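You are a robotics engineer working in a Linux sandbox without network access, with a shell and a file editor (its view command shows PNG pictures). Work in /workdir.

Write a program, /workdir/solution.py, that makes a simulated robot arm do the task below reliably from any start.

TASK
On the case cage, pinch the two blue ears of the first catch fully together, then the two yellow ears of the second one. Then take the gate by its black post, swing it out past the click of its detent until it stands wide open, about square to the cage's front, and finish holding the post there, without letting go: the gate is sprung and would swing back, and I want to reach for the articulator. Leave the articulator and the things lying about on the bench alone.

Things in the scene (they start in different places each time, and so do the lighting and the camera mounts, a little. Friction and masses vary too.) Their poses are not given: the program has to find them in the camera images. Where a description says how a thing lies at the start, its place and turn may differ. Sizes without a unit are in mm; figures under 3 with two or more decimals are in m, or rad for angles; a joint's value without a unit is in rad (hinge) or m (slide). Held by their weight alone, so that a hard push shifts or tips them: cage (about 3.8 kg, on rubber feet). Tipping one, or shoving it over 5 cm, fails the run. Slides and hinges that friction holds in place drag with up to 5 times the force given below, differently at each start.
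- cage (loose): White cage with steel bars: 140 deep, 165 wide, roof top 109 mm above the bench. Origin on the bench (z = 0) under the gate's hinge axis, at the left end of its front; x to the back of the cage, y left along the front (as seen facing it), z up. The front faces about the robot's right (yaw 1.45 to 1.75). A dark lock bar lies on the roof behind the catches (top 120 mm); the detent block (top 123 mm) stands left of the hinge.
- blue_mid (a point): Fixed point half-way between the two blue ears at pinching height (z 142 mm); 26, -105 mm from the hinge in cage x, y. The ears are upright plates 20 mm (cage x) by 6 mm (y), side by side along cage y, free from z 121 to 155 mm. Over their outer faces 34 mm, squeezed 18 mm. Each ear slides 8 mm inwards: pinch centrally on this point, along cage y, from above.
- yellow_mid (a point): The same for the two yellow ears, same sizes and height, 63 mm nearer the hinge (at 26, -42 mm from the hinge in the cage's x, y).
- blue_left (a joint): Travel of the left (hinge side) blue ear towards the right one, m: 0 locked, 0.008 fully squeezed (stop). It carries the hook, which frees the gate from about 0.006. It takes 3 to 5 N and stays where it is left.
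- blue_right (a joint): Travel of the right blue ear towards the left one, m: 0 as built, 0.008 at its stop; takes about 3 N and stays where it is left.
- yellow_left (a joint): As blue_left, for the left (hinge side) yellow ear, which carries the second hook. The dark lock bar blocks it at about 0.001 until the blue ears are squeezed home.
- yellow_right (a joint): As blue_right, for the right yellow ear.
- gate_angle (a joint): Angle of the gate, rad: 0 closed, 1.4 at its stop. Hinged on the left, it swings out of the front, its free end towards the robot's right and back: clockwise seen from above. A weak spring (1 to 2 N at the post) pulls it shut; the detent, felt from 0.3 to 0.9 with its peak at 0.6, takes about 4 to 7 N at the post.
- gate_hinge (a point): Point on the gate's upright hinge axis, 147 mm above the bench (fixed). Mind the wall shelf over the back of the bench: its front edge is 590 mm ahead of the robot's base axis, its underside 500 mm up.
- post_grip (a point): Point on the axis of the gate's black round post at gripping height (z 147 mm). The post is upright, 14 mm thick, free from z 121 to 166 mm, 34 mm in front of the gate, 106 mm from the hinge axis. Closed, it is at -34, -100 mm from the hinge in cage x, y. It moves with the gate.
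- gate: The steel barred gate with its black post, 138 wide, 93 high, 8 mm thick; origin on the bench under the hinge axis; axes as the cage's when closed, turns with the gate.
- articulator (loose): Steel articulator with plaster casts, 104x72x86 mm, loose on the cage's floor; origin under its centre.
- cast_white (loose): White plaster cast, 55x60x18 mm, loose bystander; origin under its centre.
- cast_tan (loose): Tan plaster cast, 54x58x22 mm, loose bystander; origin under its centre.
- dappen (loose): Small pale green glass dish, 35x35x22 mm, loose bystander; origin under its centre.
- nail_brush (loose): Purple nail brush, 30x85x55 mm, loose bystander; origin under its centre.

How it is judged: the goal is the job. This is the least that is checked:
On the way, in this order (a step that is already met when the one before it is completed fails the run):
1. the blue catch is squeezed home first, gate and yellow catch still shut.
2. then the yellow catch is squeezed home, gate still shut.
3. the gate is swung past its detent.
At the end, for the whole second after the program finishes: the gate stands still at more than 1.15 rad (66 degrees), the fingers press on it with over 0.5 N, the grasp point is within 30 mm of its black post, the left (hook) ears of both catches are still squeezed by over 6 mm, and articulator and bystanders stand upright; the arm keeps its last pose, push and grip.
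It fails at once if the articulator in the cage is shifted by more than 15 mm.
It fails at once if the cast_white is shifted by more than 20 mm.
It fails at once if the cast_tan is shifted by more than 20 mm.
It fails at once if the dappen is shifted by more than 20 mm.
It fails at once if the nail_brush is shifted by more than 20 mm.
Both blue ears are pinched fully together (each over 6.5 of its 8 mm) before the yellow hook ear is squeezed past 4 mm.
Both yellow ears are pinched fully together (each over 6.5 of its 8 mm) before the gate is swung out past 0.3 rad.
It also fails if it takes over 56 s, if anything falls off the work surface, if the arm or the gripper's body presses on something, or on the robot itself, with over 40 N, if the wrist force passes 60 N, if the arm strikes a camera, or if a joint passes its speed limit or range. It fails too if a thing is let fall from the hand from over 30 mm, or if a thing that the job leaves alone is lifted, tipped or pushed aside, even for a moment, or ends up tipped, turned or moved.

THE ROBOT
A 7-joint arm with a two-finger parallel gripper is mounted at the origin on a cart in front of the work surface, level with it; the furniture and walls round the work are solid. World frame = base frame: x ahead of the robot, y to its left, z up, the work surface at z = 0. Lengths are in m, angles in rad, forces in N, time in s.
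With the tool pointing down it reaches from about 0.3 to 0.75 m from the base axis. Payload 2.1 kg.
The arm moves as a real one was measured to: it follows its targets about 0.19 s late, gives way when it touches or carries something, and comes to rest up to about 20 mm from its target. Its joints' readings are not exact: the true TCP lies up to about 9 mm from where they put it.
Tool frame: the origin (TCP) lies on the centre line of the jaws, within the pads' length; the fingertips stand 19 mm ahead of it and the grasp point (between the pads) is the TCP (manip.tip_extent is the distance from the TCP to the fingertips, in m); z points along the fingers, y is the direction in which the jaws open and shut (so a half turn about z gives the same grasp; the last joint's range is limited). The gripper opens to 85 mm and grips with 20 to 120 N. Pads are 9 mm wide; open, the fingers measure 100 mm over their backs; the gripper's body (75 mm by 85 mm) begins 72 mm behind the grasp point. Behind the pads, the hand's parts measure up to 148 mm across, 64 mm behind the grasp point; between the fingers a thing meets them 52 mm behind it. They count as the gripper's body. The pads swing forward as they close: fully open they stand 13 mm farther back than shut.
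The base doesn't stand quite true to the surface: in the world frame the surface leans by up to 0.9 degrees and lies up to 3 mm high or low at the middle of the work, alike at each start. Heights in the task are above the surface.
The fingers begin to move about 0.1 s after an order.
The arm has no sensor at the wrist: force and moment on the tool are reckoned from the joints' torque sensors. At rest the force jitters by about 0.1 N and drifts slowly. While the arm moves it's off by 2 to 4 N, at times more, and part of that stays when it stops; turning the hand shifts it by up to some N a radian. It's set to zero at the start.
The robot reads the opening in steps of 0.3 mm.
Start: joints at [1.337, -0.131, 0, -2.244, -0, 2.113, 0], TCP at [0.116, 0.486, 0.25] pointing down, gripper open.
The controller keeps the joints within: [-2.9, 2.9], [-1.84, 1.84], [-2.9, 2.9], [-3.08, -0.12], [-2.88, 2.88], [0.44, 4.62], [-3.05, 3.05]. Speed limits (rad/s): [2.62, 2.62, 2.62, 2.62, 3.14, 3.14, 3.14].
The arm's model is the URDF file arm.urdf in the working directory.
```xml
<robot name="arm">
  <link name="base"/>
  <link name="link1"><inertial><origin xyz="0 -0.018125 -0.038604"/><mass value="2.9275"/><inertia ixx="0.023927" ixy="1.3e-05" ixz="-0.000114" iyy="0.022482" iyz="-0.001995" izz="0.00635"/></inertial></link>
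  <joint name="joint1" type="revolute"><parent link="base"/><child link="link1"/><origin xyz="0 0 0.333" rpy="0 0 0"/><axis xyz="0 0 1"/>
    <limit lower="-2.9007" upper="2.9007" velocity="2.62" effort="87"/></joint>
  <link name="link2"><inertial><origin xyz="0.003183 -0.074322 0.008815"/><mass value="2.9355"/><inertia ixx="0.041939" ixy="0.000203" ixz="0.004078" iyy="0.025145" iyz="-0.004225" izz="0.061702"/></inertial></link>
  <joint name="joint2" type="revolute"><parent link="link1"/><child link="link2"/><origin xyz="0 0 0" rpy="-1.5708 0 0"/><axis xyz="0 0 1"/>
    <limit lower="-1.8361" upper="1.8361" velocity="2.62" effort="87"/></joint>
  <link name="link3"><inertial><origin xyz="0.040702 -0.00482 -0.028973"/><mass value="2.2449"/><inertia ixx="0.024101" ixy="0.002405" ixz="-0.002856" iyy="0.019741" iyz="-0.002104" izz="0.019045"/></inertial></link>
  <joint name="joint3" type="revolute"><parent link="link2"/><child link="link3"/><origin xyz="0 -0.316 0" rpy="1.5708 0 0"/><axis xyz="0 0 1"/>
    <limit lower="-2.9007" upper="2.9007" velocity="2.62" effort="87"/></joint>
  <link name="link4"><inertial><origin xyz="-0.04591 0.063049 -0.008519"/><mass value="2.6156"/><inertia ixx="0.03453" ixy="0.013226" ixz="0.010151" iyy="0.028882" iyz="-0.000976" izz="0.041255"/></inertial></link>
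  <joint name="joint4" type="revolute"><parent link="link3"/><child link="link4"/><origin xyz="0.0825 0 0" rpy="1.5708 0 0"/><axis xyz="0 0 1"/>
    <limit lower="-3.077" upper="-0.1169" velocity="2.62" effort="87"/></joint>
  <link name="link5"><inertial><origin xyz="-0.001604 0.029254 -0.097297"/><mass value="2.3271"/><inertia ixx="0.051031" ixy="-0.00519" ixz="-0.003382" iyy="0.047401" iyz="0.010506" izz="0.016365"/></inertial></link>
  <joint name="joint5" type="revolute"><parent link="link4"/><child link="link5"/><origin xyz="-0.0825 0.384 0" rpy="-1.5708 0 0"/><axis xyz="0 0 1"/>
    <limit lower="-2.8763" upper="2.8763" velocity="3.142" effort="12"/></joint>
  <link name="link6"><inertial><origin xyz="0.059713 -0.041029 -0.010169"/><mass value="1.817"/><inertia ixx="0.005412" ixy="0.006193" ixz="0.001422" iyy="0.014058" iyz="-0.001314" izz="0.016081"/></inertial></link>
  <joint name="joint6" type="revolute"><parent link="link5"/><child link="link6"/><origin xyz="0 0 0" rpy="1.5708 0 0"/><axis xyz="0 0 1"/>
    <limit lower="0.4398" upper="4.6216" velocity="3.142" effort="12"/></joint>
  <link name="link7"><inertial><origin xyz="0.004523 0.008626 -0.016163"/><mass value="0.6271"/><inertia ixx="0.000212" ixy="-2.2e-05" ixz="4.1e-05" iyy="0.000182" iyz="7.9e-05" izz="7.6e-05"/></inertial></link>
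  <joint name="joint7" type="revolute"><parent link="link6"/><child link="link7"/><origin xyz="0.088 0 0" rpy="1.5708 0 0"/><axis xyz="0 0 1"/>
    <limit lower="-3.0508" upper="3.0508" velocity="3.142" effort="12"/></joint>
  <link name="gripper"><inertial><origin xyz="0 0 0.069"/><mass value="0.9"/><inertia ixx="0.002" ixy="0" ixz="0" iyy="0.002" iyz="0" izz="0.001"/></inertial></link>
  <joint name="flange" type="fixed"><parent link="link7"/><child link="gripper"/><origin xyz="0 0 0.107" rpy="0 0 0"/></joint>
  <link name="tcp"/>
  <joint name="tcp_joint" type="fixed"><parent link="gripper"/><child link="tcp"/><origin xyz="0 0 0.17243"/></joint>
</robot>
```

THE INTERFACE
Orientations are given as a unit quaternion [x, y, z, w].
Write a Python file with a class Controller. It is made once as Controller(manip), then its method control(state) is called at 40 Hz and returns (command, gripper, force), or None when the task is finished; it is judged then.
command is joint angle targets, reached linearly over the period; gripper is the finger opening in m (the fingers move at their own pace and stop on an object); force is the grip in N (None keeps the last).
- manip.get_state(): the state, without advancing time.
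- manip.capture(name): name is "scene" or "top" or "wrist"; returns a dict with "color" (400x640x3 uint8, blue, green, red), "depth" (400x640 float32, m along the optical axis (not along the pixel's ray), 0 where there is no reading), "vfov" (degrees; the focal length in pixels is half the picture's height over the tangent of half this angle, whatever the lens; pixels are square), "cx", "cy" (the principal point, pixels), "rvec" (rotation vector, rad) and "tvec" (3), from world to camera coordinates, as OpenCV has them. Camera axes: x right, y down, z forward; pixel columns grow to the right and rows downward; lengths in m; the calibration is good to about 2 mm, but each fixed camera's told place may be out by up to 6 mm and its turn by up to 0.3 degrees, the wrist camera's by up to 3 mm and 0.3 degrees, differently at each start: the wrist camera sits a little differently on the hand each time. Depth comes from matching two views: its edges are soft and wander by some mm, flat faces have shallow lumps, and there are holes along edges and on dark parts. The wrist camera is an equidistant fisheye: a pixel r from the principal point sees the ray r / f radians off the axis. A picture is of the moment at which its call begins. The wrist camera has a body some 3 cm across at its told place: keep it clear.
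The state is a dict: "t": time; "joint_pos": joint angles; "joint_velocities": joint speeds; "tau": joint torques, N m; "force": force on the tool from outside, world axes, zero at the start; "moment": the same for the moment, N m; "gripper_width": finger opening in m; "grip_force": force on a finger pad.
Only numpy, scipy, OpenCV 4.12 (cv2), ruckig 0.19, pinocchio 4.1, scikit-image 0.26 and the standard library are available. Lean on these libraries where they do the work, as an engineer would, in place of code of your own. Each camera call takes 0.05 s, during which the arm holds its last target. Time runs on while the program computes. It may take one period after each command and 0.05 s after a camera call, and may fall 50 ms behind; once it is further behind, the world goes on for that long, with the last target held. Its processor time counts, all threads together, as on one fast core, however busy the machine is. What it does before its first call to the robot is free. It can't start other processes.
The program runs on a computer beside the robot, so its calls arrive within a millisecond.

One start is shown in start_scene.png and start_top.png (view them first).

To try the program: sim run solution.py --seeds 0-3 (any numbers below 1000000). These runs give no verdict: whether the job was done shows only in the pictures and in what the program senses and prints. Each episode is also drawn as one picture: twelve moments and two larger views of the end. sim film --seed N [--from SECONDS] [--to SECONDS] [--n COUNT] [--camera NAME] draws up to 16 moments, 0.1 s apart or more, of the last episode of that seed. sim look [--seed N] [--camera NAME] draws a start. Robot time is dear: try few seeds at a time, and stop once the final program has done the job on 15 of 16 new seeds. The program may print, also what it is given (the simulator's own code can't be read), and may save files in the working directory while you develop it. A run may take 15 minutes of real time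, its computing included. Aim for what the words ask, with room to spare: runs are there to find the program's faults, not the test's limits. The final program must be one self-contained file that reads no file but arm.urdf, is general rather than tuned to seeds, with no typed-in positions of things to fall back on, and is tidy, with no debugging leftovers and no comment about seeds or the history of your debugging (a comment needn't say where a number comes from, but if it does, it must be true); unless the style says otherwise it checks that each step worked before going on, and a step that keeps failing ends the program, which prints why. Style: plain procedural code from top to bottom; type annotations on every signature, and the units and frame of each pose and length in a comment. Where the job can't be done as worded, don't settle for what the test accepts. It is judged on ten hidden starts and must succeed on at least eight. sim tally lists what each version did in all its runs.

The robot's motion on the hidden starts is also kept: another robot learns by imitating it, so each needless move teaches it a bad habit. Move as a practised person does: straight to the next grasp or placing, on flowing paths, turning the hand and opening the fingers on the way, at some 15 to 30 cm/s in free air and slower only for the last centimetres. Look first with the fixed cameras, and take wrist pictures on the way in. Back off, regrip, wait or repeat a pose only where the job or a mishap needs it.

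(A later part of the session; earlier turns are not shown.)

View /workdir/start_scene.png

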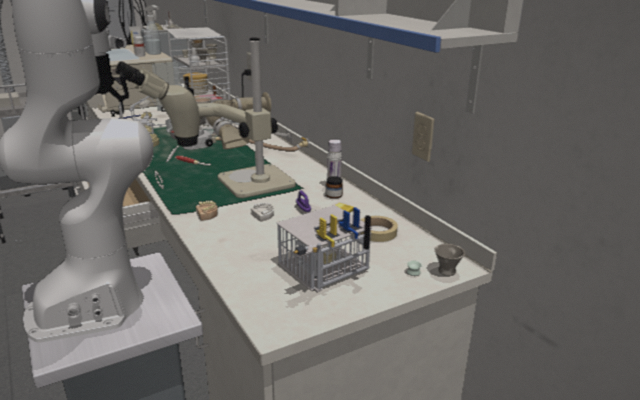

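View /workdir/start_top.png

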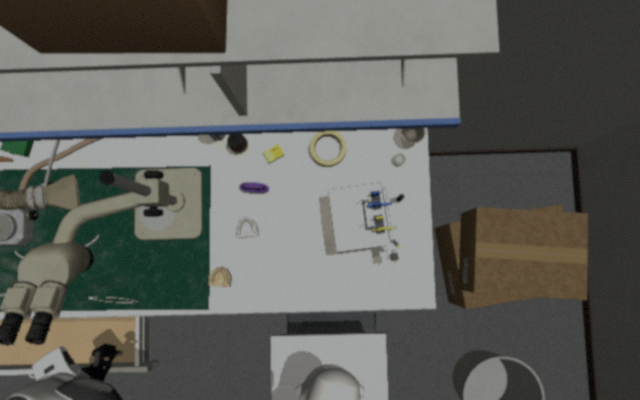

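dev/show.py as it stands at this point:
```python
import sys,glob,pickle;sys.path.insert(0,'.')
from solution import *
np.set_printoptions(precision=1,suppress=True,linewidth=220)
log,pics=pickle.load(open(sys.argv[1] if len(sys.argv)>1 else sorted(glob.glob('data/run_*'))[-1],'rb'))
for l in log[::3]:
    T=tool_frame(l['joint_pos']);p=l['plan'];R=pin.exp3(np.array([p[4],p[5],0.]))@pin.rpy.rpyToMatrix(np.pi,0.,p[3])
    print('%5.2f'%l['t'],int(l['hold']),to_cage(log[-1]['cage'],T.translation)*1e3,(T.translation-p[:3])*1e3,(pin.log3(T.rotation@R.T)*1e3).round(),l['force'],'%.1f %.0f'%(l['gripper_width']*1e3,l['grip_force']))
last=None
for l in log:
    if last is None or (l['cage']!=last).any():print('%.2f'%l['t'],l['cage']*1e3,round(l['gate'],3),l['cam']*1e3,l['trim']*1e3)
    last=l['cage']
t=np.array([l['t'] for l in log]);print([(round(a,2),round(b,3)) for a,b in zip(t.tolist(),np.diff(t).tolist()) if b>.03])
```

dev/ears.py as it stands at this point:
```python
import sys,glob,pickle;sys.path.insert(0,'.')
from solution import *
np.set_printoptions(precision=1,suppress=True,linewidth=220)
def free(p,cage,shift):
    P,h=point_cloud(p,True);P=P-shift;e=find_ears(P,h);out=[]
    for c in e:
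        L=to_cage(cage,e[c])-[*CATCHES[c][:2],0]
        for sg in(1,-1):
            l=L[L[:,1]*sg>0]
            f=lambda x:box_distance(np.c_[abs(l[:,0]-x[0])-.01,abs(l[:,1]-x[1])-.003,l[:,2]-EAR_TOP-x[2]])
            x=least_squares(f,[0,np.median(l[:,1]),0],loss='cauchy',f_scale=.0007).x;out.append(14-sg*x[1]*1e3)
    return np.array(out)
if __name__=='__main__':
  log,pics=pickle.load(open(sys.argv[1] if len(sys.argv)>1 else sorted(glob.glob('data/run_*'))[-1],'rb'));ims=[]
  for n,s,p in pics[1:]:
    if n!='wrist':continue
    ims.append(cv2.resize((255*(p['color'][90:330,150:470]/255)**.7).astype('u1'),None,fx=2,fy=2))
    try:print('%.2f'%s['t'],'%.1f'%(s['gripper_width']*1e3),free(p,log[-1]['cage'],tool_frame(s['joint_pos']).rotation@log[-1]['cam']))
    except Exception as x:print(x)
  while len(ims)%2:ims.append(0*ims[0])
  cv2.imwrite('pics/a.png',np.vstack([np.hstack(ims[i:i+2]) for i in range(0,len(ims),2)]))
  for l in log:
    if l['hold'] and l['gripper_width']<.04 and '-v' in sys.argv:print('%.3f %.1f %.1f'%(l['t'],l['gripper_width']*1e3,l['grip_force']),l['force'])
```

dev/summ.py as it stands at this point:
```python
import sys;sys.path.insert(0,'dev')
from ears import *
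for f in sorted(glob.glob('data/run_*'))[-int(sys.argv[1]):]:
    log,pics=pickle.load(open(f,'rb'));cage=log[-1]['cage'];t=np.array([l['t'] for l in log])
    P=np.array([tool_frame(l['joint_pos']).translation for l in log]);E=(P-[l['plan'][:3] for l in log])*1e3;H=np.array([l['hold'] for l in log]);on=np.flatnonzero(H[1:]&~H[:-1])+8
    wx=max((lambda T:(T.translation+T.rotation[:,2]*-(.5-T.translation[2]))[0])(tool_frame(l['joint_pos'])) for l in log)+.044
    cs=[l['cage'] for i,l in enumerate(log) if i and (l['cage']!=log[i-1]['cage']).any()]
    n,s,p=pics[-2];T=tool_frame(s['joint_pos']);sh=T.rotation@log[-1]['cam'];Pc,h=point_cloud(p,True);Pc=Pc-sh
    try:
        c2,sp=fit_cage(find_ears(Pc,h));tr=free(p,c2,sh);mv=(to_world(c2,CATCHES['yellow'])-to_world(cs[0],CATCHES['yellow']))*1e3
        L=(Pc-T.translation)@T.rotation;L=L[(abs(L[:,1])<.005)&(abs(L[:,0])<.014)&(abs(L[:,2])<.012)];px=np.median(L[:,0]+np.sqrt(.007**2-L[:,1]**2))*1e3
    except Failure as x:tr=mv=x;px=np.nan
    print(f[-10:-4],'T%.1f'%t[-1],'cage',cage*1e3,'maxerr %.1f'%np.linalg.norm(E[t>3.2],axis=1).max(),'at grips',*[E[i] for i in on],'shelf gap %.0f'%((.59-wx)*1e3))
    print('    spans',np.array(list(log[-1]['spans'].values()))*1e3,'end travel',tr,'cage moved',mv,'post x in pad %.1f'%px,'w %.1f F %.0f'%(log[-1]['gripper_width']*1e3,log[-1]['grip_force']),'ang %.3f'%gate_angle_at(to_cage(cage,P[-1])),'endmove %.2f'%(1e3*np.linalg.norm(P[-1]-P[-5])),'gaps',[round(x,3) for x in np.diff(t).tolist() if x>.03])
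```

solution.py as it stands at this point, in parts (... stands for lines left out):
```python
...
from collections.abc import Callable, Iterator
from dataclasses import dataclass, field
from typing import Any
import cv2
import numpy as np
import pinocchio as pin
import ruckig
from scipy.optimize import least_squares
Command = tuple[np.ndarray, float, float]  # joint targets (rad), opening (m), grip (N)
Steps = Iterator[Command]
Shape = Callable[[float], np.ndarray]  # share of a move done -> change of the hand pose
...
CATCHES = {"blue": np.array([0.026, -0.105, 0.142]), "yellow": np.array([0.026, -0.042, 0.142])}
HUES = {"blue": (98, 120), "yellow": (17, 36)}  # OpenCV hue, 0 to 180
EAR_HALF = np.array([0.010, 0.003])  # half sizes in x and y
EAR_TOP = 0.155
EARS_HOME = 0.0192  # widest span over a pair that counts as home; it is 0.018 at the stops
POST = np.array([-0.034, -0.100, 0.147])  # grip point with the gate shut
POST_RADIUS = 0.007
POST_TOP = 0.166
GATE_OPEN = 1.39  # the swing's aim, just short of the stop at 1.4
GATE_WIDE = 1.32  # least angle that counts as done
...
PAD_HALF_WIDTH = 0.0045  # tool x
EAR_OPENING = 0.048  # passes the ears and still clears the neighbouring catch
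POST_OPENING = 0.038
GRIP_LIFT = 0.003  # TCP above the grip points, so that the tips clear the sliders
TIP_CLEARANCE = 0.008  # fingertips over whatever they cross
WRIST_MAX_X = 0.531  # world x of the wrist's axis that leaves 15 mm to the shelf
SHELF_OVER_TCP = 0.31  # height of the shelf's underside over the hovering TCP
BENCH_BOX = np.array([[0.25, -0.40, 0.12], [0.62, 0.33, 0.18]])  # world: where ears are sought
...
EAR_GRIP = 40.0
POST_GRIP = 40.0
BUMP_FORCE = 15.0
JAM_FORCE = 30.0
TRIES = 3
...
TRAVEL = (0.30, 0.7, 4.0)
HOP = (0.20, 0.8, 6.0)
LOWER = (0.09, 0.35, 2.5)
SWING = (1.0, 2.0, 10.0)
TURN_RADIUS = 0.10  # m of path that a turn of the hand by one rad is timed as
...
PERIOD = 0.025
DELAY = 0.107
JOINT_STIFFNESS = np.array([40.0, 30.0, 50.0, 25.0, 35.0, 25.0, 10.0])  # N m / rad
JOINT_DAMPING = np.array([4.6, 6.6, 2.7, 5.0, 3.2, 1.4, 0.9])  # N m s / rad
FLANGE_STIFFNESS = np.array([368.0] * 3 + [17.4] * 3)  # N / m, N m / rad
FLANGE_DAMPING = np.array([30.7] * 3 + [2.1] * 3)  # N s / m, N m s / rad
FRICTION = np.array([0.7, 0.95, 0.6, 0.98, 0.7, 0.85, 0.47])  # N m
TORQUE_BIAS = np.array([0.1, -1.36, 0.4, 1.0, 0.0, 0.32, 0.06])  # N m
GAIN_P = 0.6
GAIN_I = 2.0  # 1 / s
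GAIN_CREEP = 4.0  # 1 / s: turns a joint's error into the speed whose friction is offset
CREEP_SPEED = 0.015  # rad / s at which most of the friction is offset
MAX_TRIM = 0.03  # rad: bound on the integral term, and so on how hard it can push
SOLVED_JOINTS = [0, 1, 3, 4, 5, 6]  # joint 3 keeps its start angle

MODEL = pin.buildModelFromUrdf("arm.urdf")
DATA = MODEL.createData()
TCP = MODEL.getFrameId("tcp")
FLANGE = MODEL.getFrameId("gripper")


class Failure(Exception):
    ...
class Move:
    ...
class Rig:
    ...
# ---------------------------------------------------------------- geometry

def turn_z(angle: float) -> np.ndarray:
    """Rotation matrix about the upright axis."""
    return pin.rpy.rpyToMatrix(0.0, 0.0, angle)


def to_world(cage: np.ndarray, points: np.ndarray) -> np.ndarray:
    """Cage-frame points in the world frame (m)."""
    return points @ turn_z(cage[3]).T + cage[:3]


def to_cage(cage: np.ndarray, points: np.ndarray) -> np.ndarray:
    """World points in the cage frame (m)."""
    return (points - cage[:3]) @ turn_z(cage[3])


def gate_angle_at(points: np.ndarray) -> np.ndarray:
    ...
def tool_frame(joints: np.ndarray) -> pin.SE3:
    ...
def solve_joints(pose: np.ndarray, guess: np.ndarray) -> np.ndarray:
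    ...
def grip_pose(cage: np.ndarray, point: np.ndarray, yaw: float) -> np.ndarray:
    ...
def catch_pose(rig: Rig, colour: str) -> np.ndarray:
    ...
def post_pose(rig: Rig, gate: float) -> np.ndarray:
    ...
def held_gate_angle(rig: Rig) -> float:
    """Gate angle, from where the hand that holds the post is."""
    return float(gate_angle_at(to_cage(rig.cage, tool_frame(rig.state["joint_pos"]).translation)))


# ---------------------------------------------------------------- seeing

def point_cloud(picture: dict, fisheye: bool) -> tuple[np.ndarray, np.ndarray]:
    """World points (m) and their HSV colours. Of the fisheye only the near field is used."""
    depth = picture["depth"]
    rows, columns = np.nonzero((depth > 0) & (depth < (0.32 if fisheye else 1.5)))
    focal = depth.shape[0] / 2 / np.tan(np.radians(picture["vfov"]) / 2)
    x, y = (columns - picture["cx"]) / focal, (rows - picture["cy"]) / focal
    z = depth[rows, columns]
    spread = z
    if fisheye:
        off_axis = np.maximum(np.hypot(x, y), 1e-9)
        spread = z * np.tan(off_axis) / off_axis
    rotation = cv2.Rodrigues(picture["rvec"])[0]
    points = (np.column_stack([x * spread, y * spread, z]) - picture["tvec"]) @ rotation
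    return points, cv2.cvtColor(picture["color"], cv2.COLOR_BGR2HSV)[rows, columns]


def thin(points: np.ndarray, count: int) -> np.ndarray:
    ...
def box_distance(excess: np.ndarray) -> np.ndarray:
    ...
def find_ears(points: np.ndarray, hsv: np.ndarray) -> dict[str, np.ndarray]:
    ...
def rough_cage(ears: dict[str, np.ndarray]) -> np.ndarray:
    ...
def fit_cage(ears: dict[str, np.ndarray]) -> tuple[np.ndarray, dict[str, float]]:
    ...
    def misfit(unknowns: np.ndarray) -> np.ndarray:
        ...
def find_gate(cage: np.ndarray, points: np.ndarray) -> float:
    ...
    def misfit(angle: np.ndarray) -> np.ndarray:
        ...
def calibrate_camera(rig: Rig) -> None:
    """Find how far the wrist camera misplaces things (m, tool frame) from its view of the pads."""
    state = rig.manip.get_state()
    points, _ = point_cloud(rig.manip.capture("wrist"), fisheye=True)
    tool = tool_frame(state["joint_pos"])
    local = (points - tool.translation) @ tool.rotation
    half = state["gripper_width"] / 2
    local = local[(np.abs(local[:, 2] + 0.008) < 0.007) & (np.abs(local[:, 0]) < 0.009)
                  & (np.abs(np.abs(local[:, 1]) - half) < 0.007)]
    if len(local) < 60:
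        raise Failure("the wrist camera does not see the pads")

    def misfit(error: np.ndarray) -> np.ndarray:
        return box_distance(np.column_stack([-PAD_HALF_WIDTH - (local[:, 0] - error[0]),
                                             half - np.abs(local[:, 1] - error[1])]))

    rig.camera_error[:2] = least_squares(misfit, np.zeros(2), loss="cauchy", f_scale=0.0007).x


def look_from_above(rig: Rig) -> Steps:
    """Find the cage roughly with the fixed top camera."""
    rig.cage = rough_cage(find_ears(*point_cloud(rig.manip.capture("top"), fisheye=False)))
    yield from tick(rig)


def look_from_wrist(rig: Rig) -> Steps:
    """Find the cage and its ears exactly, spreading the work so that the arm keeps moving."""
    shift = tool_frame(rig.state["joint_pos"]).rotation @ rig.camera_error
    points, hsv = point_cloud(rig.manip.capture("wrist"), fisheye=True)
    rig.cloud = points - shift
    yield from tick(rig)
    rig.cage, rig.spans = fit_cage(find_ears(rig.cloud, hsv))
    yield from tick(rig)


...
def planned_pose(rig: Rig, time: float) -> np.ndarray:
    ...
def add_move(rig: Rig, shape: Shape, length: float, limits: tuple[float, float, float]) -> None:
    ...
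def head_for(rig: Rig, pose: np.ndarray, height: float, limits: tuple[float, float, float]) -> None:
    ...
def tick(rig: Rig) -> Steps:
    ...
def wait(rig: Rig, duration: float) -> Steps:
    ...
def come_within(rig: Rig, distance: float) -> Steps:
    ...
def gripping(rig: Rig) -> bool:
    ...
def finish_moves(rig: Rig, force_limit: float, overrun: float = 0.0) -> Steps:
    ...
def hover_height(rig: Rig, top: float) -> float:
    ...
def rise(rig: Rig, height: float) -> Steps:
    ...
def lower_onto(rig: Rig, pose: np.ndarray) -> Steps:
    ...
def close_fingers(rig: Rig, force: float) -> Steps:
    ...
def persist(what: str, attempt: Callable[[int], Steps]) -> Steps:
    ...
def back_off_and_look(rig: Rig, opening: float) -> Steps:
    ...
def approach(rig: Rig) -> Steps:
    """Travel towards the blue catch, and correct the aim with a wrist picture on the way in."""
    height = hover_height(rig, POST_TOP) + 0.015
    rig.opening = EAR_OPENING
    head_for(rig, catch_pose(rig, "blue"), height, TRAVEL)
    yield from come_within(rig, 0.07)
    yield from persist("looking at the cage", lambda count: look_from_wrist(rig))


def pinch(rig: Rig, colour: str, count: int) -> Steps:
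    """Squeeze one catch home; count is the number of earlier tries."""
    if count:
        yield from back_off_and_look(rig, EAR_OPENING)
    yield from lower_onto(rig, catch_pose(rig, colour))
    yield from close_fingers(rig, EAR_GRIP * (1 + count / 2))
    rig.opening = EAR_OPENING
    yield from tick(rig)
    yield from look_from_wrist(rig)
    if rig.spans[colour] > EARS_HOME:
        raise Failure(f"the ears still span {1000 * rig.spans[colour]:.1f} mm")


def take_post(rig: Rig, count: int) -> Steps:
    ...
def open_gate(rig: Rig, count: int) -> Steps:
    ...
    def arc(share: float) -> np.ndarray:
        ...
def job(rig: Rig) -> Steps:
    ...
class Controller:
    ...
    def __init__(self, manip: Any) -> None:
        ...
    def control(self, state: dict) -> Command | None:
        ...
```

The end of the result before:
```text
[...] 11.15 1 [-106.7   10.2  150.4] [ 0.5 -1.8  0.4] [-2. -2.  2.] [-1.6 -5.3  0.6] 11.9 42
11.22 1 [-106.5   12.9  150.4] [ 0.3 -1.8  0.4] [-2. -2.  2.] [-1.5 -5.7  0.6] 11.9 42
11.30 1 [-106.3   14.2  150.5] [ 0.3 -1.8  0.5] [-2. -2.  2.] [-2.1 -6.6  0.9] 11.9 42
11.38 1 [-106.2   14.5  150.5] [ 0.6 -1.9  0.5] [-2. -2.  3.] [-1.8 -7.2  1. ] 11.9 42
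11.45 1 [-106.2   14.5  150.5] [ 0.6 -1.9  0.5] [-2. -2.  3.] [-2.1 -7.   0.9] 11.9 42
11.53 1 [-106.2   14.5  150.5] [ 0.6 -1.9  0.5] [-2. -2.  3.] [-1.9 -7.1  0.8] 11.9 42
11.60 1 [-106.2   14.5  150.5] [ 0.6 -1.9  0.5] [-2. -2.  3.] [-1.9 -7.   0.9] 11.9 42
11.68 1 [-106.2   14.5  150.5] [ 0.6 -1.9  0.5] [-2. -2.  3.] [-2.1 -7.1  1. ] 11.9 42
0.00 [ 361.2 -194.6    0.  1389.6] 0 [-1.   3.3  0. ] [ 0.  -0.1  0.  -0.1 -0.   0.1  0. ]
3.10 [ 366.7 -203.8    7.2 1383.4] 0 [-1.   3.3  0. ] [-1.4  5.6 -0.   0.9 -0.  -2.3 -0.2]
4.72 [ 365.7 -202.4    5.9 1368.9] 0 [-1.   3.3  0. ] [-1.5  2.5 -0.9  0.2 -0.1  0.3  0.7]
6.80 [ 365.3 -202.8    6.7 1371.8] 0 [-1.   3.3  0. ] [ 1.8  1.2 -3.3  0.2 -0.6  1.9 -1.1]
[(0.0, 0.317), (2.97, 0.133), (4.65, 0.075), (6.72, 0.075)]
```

```bash
cd /workdir; python3 - <<'E'
s=open('solution.py').read()
def rep(a,b):
    global s
    assert s.count(a)==1,a
    s=s.replace(a,b)
a=s.index("def point_cloud");b=s.index("def thin")
s=s[:a]+'''def point_cloud(picture: dict, reach: float, fisheye: bool, step: int = 1) -> tuple[np.ndarray, np.ndarray]:
    """World points (m) and HSV colours of every step-th pixel whose depth is under reach (m)."""
    depth = picture["depth"][::step, ::step]
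    rows, columns = np.nonzero((depth > 0) & (depth < reach))
    focal = picture["depth"].shape[0] / 2 / np.tan(np.radians(picture["vfov"]) / 2)
    x, y = (step * columns - picture["cx"]) / focal, (step * rows - picture["cy"]) / focal
    z = depth[rows, columns]
    spread = z
    if fisheye:
        off_axis = np.maximum(np.hypot(x, y), 1e-9)
        spread = z * np.tan(off_axis) / off_axis
    rotation = cv2.Rodrigues(picture["rvec"])[0]
    points = (np.column_stack([x * spread, y * spread, z]) - picture["tvec"]) @ rotation
    return points, cv2.cvtColor(picture["color"][::step, ::step], cv2.COLOR_BGR2HSV)[rows, columns]


'''+s[b:]
rep('''points, _ = point_cloud(rig.manip.capture("wrist"), fisheye=True)''','''points, _ = point_cloud(rig.manip.capture("wrist"), 0.2, fisheye=True)''')
rep('''    rig.cage = rough_cage(find_ears(*point_cloud(rig.manip.capture("top"), fisheye=False)))
''','''    picture = rig.manip.capture("top")
    reach = np.linalg.norm(picture["tvec"])  # m: to the robot's base, and so beyond the ears
    rig.cage = rough_cage(find_ears(*point_cloud(picture, reach, fisheye=False)))
''')
rep('''    points, hsv = point_cloud(rig.manip.capture("wrist"), fisheye=True)
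    rig.cloud = points - shift
    yield from tick(rig)
''','''    picture = rig.manip.capture("wrist")
    yield from tick(rig)
    points, hsv = point_cloud(picture, 0.3, fisheye=True, step=2)
    rig.cloud = points - shift
    yield from tick(rig)
''')
rep('''    rig.cage, rig.spans = fit_cage(find_ears(rig.cloud, hsv))
    yield from tick(rig)
''','''    rig.cage, rig.spans = fit_cage(find_ears(rig.cloud, hsv))
''')
rep('''    rig.opening = EAR_OPENING
    yield from tick(rig)
    yield from look''','''    rig.opening = EAR_OPENING
    yield from tick(rig)
    yield from look''')
rep('''MODEL = pin''','''cv2.setNumThreads(1)
MODEL = pin''')
rep('''    picture = rig.manip.capture("top")
    reach = np.linalg.norm(picture["tvec"])  # m: to the robot's base, and so beyond the ears
    rig.cage = rough_cage(find_ears(*point_cloud(picture, reach, fisheye=False)))
''','''    picture = rig.manip.capture("top")
    yield from tick(rig)
    rig.cage = rough_cage(find_ears(*point_cloud(picture, 1.5, fisheye=False)))
''')
open('solution.py','w').write(s)
E
sed -i 's/point_cloud(p,True)/point_cloud(p,.32,True)/' dev/ears.py dev/summ.py
cat > dev/t2.py <<'E'
import sys,glob,pickle,time;sys.path.insert(0,'.')
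from solution import *
np.set_printoptions(precision=1,suppress=True,linewidth=200)
for f in sorted(glob.glob('data/run_*'))[-5:]:
    log,pics=pickle.load(open(f,'rb'))
    for n,s,p in pics[1:]:
        if n!='wrist':continue
        o=[]
        for st in(1,2):
            t=time.process_time();P,h=point_cloud(p,.3,True,st);t1=time.process_time();e=find_ears(P,h);cg,sp=fit_cage(e);t2=time.process_time()
            try:g=round(find_gate(cg,P),3)
            except Failure as x:g=x
            o+=[cg*1e3,np.array(list(sp.values()))*1e3,g,[len(v) for v in e.values()],np.array([t1-t,t2-t1])*1e3,'|']
        print('%.1f'%s['t'],*o)
E
python3 dev/t2.py
```

```text
2.6 [ 446.6 -139.     7.1 1860.7] [34.3 34.9] 0.0 [811, 660] [17.1  9. ] | [ 446.6 -139.     7.3 1858.6] [34.4 34.6] -0.001 [204, 160] [2.2 6.7] |
5.6 [ 446.7 -140.     5.7 1871.7] [17.9 34.6] 0.006 [543, 593] [8.2 7.6] | [ 446.6 -139.9    5.6 1868.3] [17.6 34.6] 0.003 [133, 147] [3.4 8.4] |
6.0 [ 446.6 -140.     5.6 1866.1] [18.2 34.5] 0.003 [543, 586] [8.8 9.1] | [ 446.6 -139.8    5.6 1864.5] [17.7 34.6] 0.004 [135, 147] [2.3 6. ] |
6.0 [ 446.9 -140.3    5.6 1872.1] [18.1 34.9] 0.003 [538, 592] [9.2 7.9] | [ 446.9 -140.2    5.6 1871.7] [17.9 35. ] 0.006 [132, 151] [2.1 5. ] |
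2.5 [ 450.8  -84.7    6.3 1774.3] [34.1 34.2] -0.006 [834, 634] [11.4  8. ] | [ 451.2  -84.9    6.6 1787.7] [34.  34.2] 0.004 [207, 157] [2.  8.8] |
4.5 [ 450.2  -83.1    5.4 1770.6] [17.4 34.6] -0.003 [981, 1260] [340.6  86.9] | [ 450.1  -83.1    5.2 1770.7] [17.9 34.6] -0.003 [241, 316] [17.4 48.5] |
6.7 [ 450.2  -83.8    5.4 1774.2] [18.3 18.1] -0.001 [1385, 989] [110.8  49.6] | [ 450.2  -83.8    5.5 1774.4] [18.3 18. ] -0.001 [344, 246] [29.2 49.1] |
11.9 [ 451.1  -86.8    4.7 1774.3] [18.1 18.2] 1.367 [1513, 1697] [92.6 35.7] | [ 451.1  -86.6    4.7 1774. ] [18.1 18.3] 1.37 [378, 425] [28.4 49. ] |
3.0 [ 377.8 -196.7    6.5 1173. ] [34.1 34.7] 0.01 [938, 731] [44.5 49. ] | [ 377.6 -197.2    6.5 1177.5] [34.1 34.9] 0.01 [234, 176] [10.5 45.1] |
4.7 [ 377.6 -195.9    5.4 1170.8] [17.4 34.4] 0.002 [919, 1379] [72.3 47.6] | [ 377.6 -195.7    5.2 1169.1] [17.5 34.4] 0.002 [230, 346] [15.  46.4] |
6.8 [ 377.3 -195.9    5.8 1172.1] [18.1 18.1] 0.001 [1409, 990] [48.8 50.6] | [ 377.4 -196.     5.9 1173.1] [18.1 17.8] 0.003 [353, 251] [15.4 34.5] |
11.9 [ 376.8 -191.5    4.9 1166.1] [17.8 18.2] 1.388 [1398, 1525] [62.1 45.3] | [ 375.5 -191.     5.1 1169.8] [23.7 18.3] 1.379 [347, 380] [14.8 48.7] |
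3.1 [ 369.8 -228.2    6.9 1200.8] [33.7 34.4] 0.007 [925, 720] [40.9 46. ] | [ 369.7 -229.2    7.  1210.4] [33.9 34.1] 0.008 [231, 180] [10.7 30.3] |
4.8 [ 369.5 -227.8    5.4 1198.4] [18.2 34.3] -0.003 [894, 1343] [39.8 32.5] | [ 369.5 -227.7    5.6 1197.1] [18.1 34.2] -0.004 [225, 334] [ 2.9 11.7] |
6.9 [ 369.1 -227.7    6.1 1197.3] [17.7 18.1] -0.004 [1403, 989] [7.4 8.9] | [ 369.3 -228.     6.2 1199.5] [17.7 17.6] -0.0 [350, 246] [ 3.  10.4] |
12.0 [ 366.3 -229.9    4.6 1199.6] [18.4 18.2] 1.382 [720, 1353] [56.1 66.7] | [ 364.9 -229.5    4.7 1199. ] [23.8 18.3] 1.369 [184, 344] [12.3 52.3] |
3.0 [ 369.8 -205.4    7.2 1383.4] [34.2 33.5] 0.003 [626, 488] [16.5 36.6] | [ 369.5 -204.4    7.2 1368.8] [34.1 33.2] -0.0 [150, 121] [ 2.1 25.2] |
4.7 [ 368.8 -204.     5.9 1368.9] [17.9 34.4] -0.004 [937, 1344] [74.9 27.5] | [ 368.8 -204.     5.9 1369.5] [17.7 34.4] -0.003 [231, 332] [12.4 28.6] |
6.7 [ 368.3 -204.5    6.7 1371.8] [17.9 18.1] -0.001 [1373, 975] [35.6 34. ] | [ 368.4 -204.5    6.8 1374.1] [18.2 18. ] 0.002 [343, 244] [13.8 29. ] |
11.8 [ 361.5 -202.1    4.2 1365.8] [18.1 18.2] 1.369 [1393, 1481] [63.6 33. ] | [ 361.5 -202.3    4.1 1368. ] [18.1 18.1] 1.376 [349, 366] [14.7 32.7] |
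```

```bash
cd /workdir; python3 - <<'E'
s=open('solution.py').read()
def rep(a,b):
    global s
    assert s.count(a)==1,a
    s=s.replace(a,b)
rep(", step: int = 1)",")")
rep("of every step-th pixel whose","of the pixels whose")
rep('''picture["depth"][::step, ::step]''','''picture["depth"]''')
rep('''picture["depth"].shape''','''depth.shape''')
rep("step * columns","columns");rep("step * rows","rows");rep('''picture["color"][::step, ::step]''','''picture["color"]''');rep(", step=2","")
rep('''(np.column_stack([x * spread, y * spread, z]) - picture["tvec"]) @ rotation''','''rotate(rotation.T, np.column_stack([x * spread, y * spread, z]) - picture["tvec"])''')
rep('''    local = (points - tool.translation) @ tool.rotation
''','''    local = rotate(tool.rotation.T, points - tool.translation)
''')
rep('''def to_world(''','''def rotate(rotation: np.ndarray, points: np.ndarray) -> np.ndarray:
    """Rotated points. Unlike a matrix product, this starts no threads on a large cloud."""
    return np.einsum("ij,...j->...i", rotation, points)


def to_world(''')
rep("points @ turn_z(cage[3]).T + cage[:3]","rotate(turn_z(cage[3]), points) + cage[:3]")
rep("(points - cage[:3]) @ turn_z(cage[3])","rotate(turn_z(-cage[3]), points - cage[:3])")
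open('solution.py','w').write(s)
E
sed -i 's/for st in(1,2)/for st in(1,)/;s/True,st)/True)/' dev/t2.py; python3 dev/t2.py
cat > dev/fault.py <<'E'

_Logged = Controller
class Controller(_Logged):
    """first pinch only closes part way; the post is dropped past the detent"""
    def __init__(s,m): super().__init__(m); s.n=0; s.h=False; s.t0=0
    def control(s,st):
        o=super().control(st)
        if o is None: return o
        h=s.rig.holding
        if h and not s.h: s.n+=1; s.t0=st['t']
        s.h=h
        if h and s.n==1: return o[0],max(o[1],.024),o[2]
        if h and s.n==4 and st['t']>s.t0+1.7: return o[0],.085,o[2]
        return o
E
cat solution.py dev/tail.py dev/fault.py > dev/faulty.py; sim run dev/faulty.py --seeds 12; python3 dev/summ.py 1
```

```text
2.6 [ 446.6 -139.     7.1 1860.7] [34.3 34.9] 0.0 [811, 660] [18.9 13.3] |
5.6 [ 446.7 -140.     5.7 1871.7] [17.9 34.6] 0.006 [543, 593] [12.9 11.1] |
6.0 [ 446.6 -140.     5.6 1866.1] [18.2 34.5] 0.003 [543, 586] [10.1 14.6] |
6.0 [ 446.9 -140.3    5.6 1872.1] [18.1 34.9] 0.003 [538, 592] [ 9.7 10.5] |
2.5 [ 450.8  -84.7    6.3 1774.3] [34.1 34.2] -0.006 [834, 634] [16.1 12.7] |
4.5 [ 450.2  -83.1    5.4 1770.6] [17.4 34.6] -0.003 [981, 1260] [169.8  14.1] |
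6.7 [ 450.2  -83.8    5.4 1774.2] [18.3 18.1] -0.001 [1385, 989] [18.1 12.2] |
11.9 [ 451.1  -86.8    4.7 1774.3] [18.1 18.2] 1.367 [1513, 1697] [19.5 11.8] |
3.0 [ 377.8 -196.7    6.5 1173. ] [34.1 34.7] 0.01 [938, 731] [ 9.6 11.1] |
4.7 [ 377.6 -195.9    5.4 1170.8] [17.4 34.4] 0.002 [919, 1379] [12.  11.4] |
6.8 [ 377.3 -195.9    5.8 1172.1] [18.1 18.1] 0.001 [1409, 990] [11.5 13.3] |
11.9 [ 376.8 -191.5    4.9 1166.1] [17.8 18.2] 1.388 [1398, 1525] [13.5  9.3] |
3.1 [ 369.8 -228.2    6.9 1200.8] [33.7 34.4] 0.007 [925, 720] [ 8.6 10.9] |
4.8 [ 369.5 -227.8    5.4 1198.4] [18.2 34.3] -0.003 [894, 1343] [10.  11.2] |
6.9 [ 369.1 -227.7    6.1 1197.3] [17.7 18.1] -0.004 [1403, 989] [10.1 11. ] |
12.0 [ 366.3 -229.9    4.6 1199.6] [18.4 18.2] 1.382 [720, 1353] [11.3 10.3] |
3.0 [ 369.8 -205.4    7.2 1383.4] [34.2 33.5] 0.003 [626, 488] [ 9.4 13. ] |
4.7 [ 368.8 -204.     5.9 1368.9] [17.9 34.4] -0.004 [937, 1344] [12.4 10. ] |
6.7 [ 368.3 -204.5    6.7 1371.8] [17.9 18.1] -0.001 [1373, 975] [11.1 11.3] |
11.8 [ 361.5 -202.1    4.2 1365.8] [18.1 18.2] 1.369 [1393, 1481] [11.9 11.3] |
seed 12: ran (19.45 s)
  peaks (forces smoothed over 0.04 s; joint_speed as a share of its limit): {'wrist_N': 7.36, 'joint_speed': 0.6}
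  printed:
    pinching the blue catch, try 1: the fingers stopped at 24 mm
    opening the gate, try 1: the fingers lost their hold
    Done: holding the gate open at 79 degrees.
    data/run_1799219769089.pkl
seed 12 drawn, picture: /workdir/pics/film_27_12.png
1 run
769089 T18.0 cage [ 446.1  -88.6    6.4 1575.5] maxerr 9.8 at grips [-0.  -0.6 -0.3] [ 0.3 -0.1  0.6] [0.4 0.6 0.4] [0.5 0.1 0.6] [ 0.2 -0.3  0.3] shelf gap 13
    spans [17.9 17.9] end travel [8.  8.1 8.2 7.8] cage moved [ 5.5 -8.8  6.1] post x in pad -2.4 w 11.9 F 41 ang 1.383 endmove 0.00 gaps [0.125, 0.075, 0.075, 0.075, 0.075, 0.075]
```

```bash
cd /workdir; python3 dev/show.py | tail -95; python3 dev/ears.py; sim film --seed 12 --from 13 --to 19 --n 12
```

View /workdir/pics/film_27_12.png

```text
11.47 1 [-31.  -98.7 152.6] [0.5 0.1 0.5] [-2. -1.  1.] [-2.2 -0.7  0.8] 38.0 0
11.55 1 [-31.  -98.6 152.4] [0.5 0.1 0.6] [-2. -1.  1.] [-1.8 -0.4  1.4] 28.3 0
11.62 1 [-31.  -98.6 152.4] [0.5 0.1 0.6] [-2. -1.  1.] [-2.  -0.4  1.2] 17.0 0
11.70 1 [-31.9 -98.6 152.6] [ 0.5 -0.8  0.8] [-2. -1. -1.] [-2.1  0.5  1.5] 11.9 43
11.78 1 [-32.  -98.6 152.6] [ 0.5 -0.8  0.8] [-2. -1. -1.] [-2.5  0.9  1.1] 11.9 42
11.85 1 [-32.  -98.6 152.6] [ 0.5 -0.8  0.8] [-2. -1. -1.] [-2.4  1.   1.4] 11.9 42
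11.93 1 [-32.  -98.6 152.6] [ 0.5 -0.8  0.8] [-2. -1. -1.] [-2.4  1.   1.3] 11.9 42
12.00 1 [-32.  -98.6 152.6] [ 0.6 -0.6  0.8] [-2. -1.  2.] [-2.3  1.   1.3] 11.9 42
12.07 1 [-32.3 -98.5 152.6] [ 0.8 -0.   0.7] [-2. -1.  4.] [-2.3  1.5  1.7] 11.9 43
12.15 1 [-33.8 -98.  152.5] [1.  0.4 0.7] [-1. -1.  4.] [-2.3  1.4  2.8] 11.9 43
12.22 1 [-36.8 -96.7 152.5] [1.  0.5 0.7] [-0. -1.  4.] [-0.7  0.9  0.3] 11.9 42
12.30 1 [-41.1 -94.9 152.5] [1.  0.2 0.6] [ 1. -1.  3.] [-0.7  2.2  0.8] 11.9 43
12.38 1 [-46.4 -92.3 152.4] [ 1.  -0.1  0.6] [ 2. -1.  2.] [-1.3  2.   0.1] 11.9 43
12.45 1 [-52.3 -89.  152.4] [ 1.  -0.1  0.5] [ 1. -2.  2.] [-0.6  2.6  0.6] 11.9 43
12.53 1 [-58.5 -85.  152.3] [ 1.2 -0.   0.5] [ 1. -2.  2.] [-0.1  2.4  0.6] 11.9 42
12.60 1 [-64.6 -80.3 152.3] [1.4 0.  0.5] [ 0. -3.  3.] [-0.5  3.1  0.5] 11.9 42
12.68 1 [-70.5 -75.1 152.2] [ 1.6 -0.   0.4] [-0. -3.  3.] [ 0.3  4.7 -1.1] 11.9 42
12.75 1 [-75.3 -70.6 152.1] [2.8 0.7 0.3] [ 1. -6.  4.] [1.  5.  0.1] 11.9 42
12.82 1 [-79.6 -65.5 152.1] [3.9 1.3 0.3] [ 0. -7.  8.] [ 1.2  3.4 -0.3] 11.9 42
12.90 1 [-84.8 -58.6 152.1] [3.5 0.6 0.2] [-1. -5.  8.] [-0.   3.5  0.7] 11.9 42
12.97 1 [-89.9 -50.4 152.1] [ 2.2 -0.5  0.2] [-1. -3.  5.] [-0.2  3.4  0.6] 11.9 43
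13.05 1 [-94.1 -42.  152.1] [ 0.9 -1.2  0.3] [ 0. -2.  0.] [ 0.9  3.3 -1.2] 11.9 42
13.12 1 [-97.  -34.8 152. ] [ 1.  -1.2  0.2] [ 0. -4. -1.] [ 0.4  2.7 -0.3] 11.9 42
13.20 1 [-99.3 -27.8 152. ] [ 1.5 -1.1  0.2] [-1. -5.  1.] [ 1.4  2.1 -0.1] 11.9 42
13.28 1 [-101.   -20.3  151.8] [-4.9 -1.1 -0.1] [ -2.  -4. -49.] [ 1.   2.8 -0.2] 21.6 1
13.35 1 [-101.8  -15.6  152.5] [-9.6 -1.9  0.6] [ -3.  -4. -74.] [-2.7  2.6 -1.1] 32.8 0
13.43 1 [-101.5  -18.2  154.1] [-7.  -1.7  2.1] [ -6.  -6. -28.] [-0.5  2.7 -0.8] 44.1 1
13.50 1 [-100.9  -21.7  154.9] [-3.6 -1.   3. ] [-7. -8. -1.] [-1.   2.7 -0.5] 55.3 1
13.57 0 [-100.4  -23.8  154.5] [-1.5 -0.5  2.6] [-7. -8.  3.] [-1.7  2.2  0.7] 66.6 0
13.65 0 [-100.3  -24.2  153.5] [-1.  -0.4  1.5] [-6. -6.  3.] [-2.2  2.   0.7] 73.0 0
13.72 0 [-100.3  -25.   153.2] [-0.3 -0.4  0.9] [-2. -3.  0.] [-2.   1.8 -0.2] 62.3 0
13.80 0 [-100.4  -26.1  155.9] [ 0.9 -0.4  1. ] [-1. -3. -2.] [-0.6  3.7 -2.3] 51.1 1
13.88 0 [-100.5  -27.4  162. ] [ 2.1 -0.6  0.3] [-0. -4. -2.] [ 0.2  3.7 -2.7] 39.8 1
13.95 0 [-100.9  -28.   171.8] [ 2.8 -1.  -1.1] [-1. -4. -0.] [ 0.6  2.4 -1.1] 38.0 1
14.03 0 [-101.1  -27.8  184.4] [ 2.5 -1.2 -2.5] [-2. -3.  1.] [-0.6  1.4  0.3] 38.0 0
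14.10 0 [-101.1  -26.7  198.2] [ 1.4 -1.2 -2.9] [-1.  1.  0.] [0.1 1.9 0.8] 38.0 0
14.18 0 [-100.9  -25.5  210.9] [ 0.3 -1.  -2.2] [-1.  3. -1.] [-1.4  1.   2. ] 38.0 0
14.25 0 [-100.8  -24.6  220.2] [-0.6 -0.9 -0.7] [-2.  3. -1.] [-0.8  1.7  0.6] 38.0 0
14.32 0 [-100.6  -24.2  225.1] [-1.1 -0.7  0.9] [-2.  2. -2.] [-0.8  2.3  1. ] 38.0 0
14.40 0 [-100.6  -24.3  226.7] [-1.  -0.7  1.9] [-3. -1. -2.] [-0.8  2.1  0.6] 38.0 0
14.53 0 [-100.6  -24.1  226.1] [-1.1 -0.7  1.3] [-2.  1. -2.] [-1.1  2.   0.3] 38.0 0
14.60 0 [-100.5  -24.   225.4] [-1.2 -0.6  0.5] [-2.  2. -2.] [-0.4  1.8  0.3] 38.0 0
14.68 0 [-100.4  -23.9  224.8] [-1.3 -0.5 -0. ] [-1.  3. -1.] [-0.3  2.   0.5] 38.0 0
14.75 0 [-99.9 -25.3 224.5] [-0.7 -0.2 -0.3] [1. 1. 2.] [-1.3  1.4  0.3] 38.0 0
14.82 0 [-98.8 -30.2 224.7] [ 0.5 -0.  -0.2] [ 0. -3.  3.] [-1.1  1.4  1.1] 38.0 0
14.90 0 [-96.8 -36.8 224.8] [0.7 0.2 0. ] [ 0. -5.  2.] [-1.1  1.3  0.5] 38.0 0
14.97 0 [-94.8 -42.7 224.3] [0.  0.5 0.1] [ 1. -4.  2.] [-0.5  1.   1.1] 38.0 0
15.05 0 [-93.7 -46.6 222.1] [-0.6  0.4  0.2] [ 2. -2.  2.] [0.5 0.6 1.9] 38.0 0
15.12 0 [-93.9 -47.6 217.5] [-0.9 -0.1 -0.2] [3. 1. 2.] [-0.6  0.4  0.3] 38.0 0
15.20 0 [-93.9 -47.9 211.2] [-0.7 -0.2 -0.6] [3. 3. 2.] [-1.2  0.6  0.1] 38.0 0
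15.28 0 [-94.1 -48.3 204.3] [-0.3 -0.3 -0.8] [3. 2. 2.] [-1.8  0.4  0. ] 38.0 0
15.35 0 [-94.2 -48.5 197.5] [-0.  -0.4 -0.9] [3. 1. 2.] [-0.9  0.   0.1] 38.0 0
15.43 0 [-94.2 -48.5 190.8] [-0.1 -0.4 -0.8] [2. 1. 1.] [-0.6  1.5  0.1] 38.0 0
15.50 0 [-94.2 -48.4 184.4] [-0.2 -0.4 -0.5] [2. 1. 1.] [-0.2  2.4  0.4] 38.0 0
15.57 0 [-94.1 -48.2 178. ] [-0.4 -0.3 -0.1] [2. 1. 1.] [-0.7  2.1  0.7] 38.0 0
15.65 0 [-94.1 -48.2 171.5] [-0.4 -0.3  0.1] [2. 0. 1.] [-1.3  2.9  1.1] 38.0 0
15.72 0 [-94.  -48.2 164.9] [-0.3 -0.3  0.3] [ 2. -0.  1.] [-1.2  2.3  0.6] 38.0 0
15.80 0 [-94.  -48.4 158.8] [-0.2 -0.2  0.4] [ 2. -1.  1.] [-1.3  2.2  0.2] 38.0 0
15.88 0 [-94.  -48.6 154.2] [ 0.  -0.3  0.5] [ 2. -1.  1.] [-1.8  1.8 -1. ] 38.0 0
15.95 1 [-94.1 -48.7 151.4] [ 0.2 -0.3  0.3] [ 1. -1.  1.] [-2.5  2.  -0.7] 38.0 0
16.02 1 [-94.1 -48.8 150.3] [ 0.2 -0.3  0.2] [ 2. -1.  1.] [-2.3  2.1 -0.8] 35.6 0
16.10 1 [-94.1 -48.7 150.3] [ 0.2 -0.3  0.3] [ 2. -1.  1.] [-2.6  2.1 -0.2] 24.6 0
16.18 1 [-94.  -48.8 150.3] [ 0.2 -0.3  0.3] [ 2. -1.  1.] [-4.2  1.4  3.8] 13.4 8
16.25 1 [-94.  -48.9 150.4] [ 0.3 -0.2  0.4] [ 1. -1.  1.] [-2.1  2.4  1.4] 11.9 42
16.32 1 [-94.  -48.9 150.4] [ 0.3 -0.2  0.4] [ 1. -1.  1.] [-2.   2.2  1.6] 11.9 42
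16.40 1 [-94.  -48.9 150.4] [ 0.3 -0.2  0.4] [ 1. -1.  1.] [-2.3  2.4  1.5] 11.9 42
16.48 1 [-94.  -48.9 150.4] [ 0.4 -0.2  0.4] [ 1. -1.  2.] [-2.2  2.3  1.4] 11.9 42
16.55 1 [-94.  -48.8 150.4] [0.7 0.1 0.4] [ 1. -1.  0.] [-1.6  1.5  1. ] 11.9 42
16.62 1 [-94.3 -48.1 150.5] [1.1 0.3 0.5] [ 2. -1.  1.] [-1.1  1.3 -0.1] 11.9 41
16.70 1 [-95.4 -46.1 150.4] [1.4 0.3 0.4] [ 2. -1.  2.] [-0.5  1.8  1.4] 11.9 41
16.77 1 [-96.8 -43.1 150.5] [1.7 0.4 0.5] [ 1. -2.  3.] [0.7 2.  1.5] 11.9 41
16.85 1 [-98.6 -38.8 150.5] [1.9 0.4 0.5] [ 1. -3.  3.] [0.3 1.3 1.3] 11.9 41
16.93 1 [-100.7  -33.   150.4] [1.8 0.2 0.4] [ 1. -3.  3.] [1.4 1.3 1.1] 11.9 41
17.00 1 [-102.8  -26.2  150.4] [ 1.6 -0.   0.4] [ 1. -3.  3.] [ 0.6  0.8 -0.3] 11.9 41
17.07 1 [-104.5  -18.9  150.4] [ 1.5 -0.3  0.4] [ 1. -3.  2.] [ 0.4  0.2 -0.6] 11.9 41
17.15 1 [-105.6  -11.6  150.4] [ 1.5 -0.5  0.4] [ 1. -3.  2.] [ 0.1 -0.8 -0.9] 11.9 41
17.23 1 [-106.3   -4.6  150.4] [ 1.4 -0.7  0.4] [ 1. -3.  3.] [-0.2 -0.3 -1.5] 11.9 41
17.30 1 [-106.4    1.6  150.5] [ 1.3 -0.9  0.5] [ 0. -3.  3.] [-0.7 -1.6 -1.9] 11.9 41
17.38 1 [-106.3    6.6  150.5] [ 1.1 -1.   0.5] [ 0. -3.  2.] [-0.4 -0.2 -1. ] 11.9 41
17.45 1 [-106.1   10.5  150.5] [ 0.9 -1.   0.5] [ 0. -3.  2.] [-0.8 -1.  -1. ] 11.9 41
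17.52 1 [-105.8   13.2  150.5] [ 0.6 -1.1  0.5] [ 1. -2.  2.] [-0.3 -1.5 -1.2] 11.9 41
17.60 1 [-105.6   14.6  150.5] [ 0.6 -1.1  0.5] [ 1. -2.  2.] [-0.  -2.6 -0.7] 11.9 41
17.68 1 [-105.6   14.8  150.5] [ 0.8 -1.1  0.5] [ 1. -2.  2.] [ 0.1 -2.7 -0.7] 11.9 41
17.75 1 [-105.6   14.8  150.5] [ 0.8 -1.1  0.5] [ 1. -2.  3.] [-0.2 -2.5 -0.8] 11.9 41
17.82 1 [-105.6   14.8  150.5] [ 0.8 -1.1  0.5] [ 1. -2.  3.] [ 0.1 -2.5 -1. ] 11.9 41
17.90 1 [-105.6   14.8  150.5] [ 0.8 -1.1  0.5] [ 1. -2.  3.] [-0.  -2.5 -0.9] 11.9 41
17.98 1 [-105.6   14.8  150.5] [ 0.8 -1.1  0.5] [ 1. -2.  3.] [-0.  -2.6 -0.9] 11.9 41
0.00 [0. 0. 0. 0.] 0 [-2.1  0.9  0. ] [ 0.  -0.1  0.  -0.1 -0.   0.1  0. ]
0.12 [ 439.8  -79.6    0.  1596.6] 0 [-2.1  0.9  0. ] [ 0.  -0.1 -0.  -0.2 -0.   0.3  0. ]
2.65 [ 443.8  -86.3    8.8 1575.3] 0 [-2.1  0.9  0. ] [-1.2  1.7 -0.  -0.5 -1.9 -2.6  0.4]
5.47 [ 445.7  -85.6    7.9 1562.9] 0 [-2.1  0.9  0. ] [ 0.4 -2.9 -0.4 -1.7  3.6 -1.9  4.6]
7.28 [ 444.6  -84.5    7.8 1564.7] 0 [-2.1  0.9  0. ] [ 0.3 -1.3 -0.9 -0.5  6.3  1.4 -3.3]
9.35 [ 444.5  -84.9    8.2 1564.2] 0 [-2.1  0.9  0. ] [-0.2 -0.3 -1.4 -0.2  0.9  1.2 -7. ]
14.53 [ 446.1  -88.6    6.4 1575.5] 0 [-2.1  0.9  0. ] [ 0.6 -0.6 -2.  -0.9  6.5 -6.9 -7.1]
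[(0.0, 0.125), (2.55, 0.075), (5.38, 0.075), (7.17, 0.075), (9.25, 0.075), (14.43, 0.075)]
2.55 48.0 [-1.1  0.8 -0.8  0.3]
5.38 48.0 [ 4.3  4.4 -0.2 -0.3]
7.17 11.6 [ 6.6  9.6 -1.3  1. ]
9.25 13.4 [6.7 9.2 6.8 9. ]
14.43 38.0 [7.7 8.4 8.3 7.8]
18.05 11.9 [6.7 9.4 6.9 9. ]
picture: /workdir/pics/part_0_12.png
```

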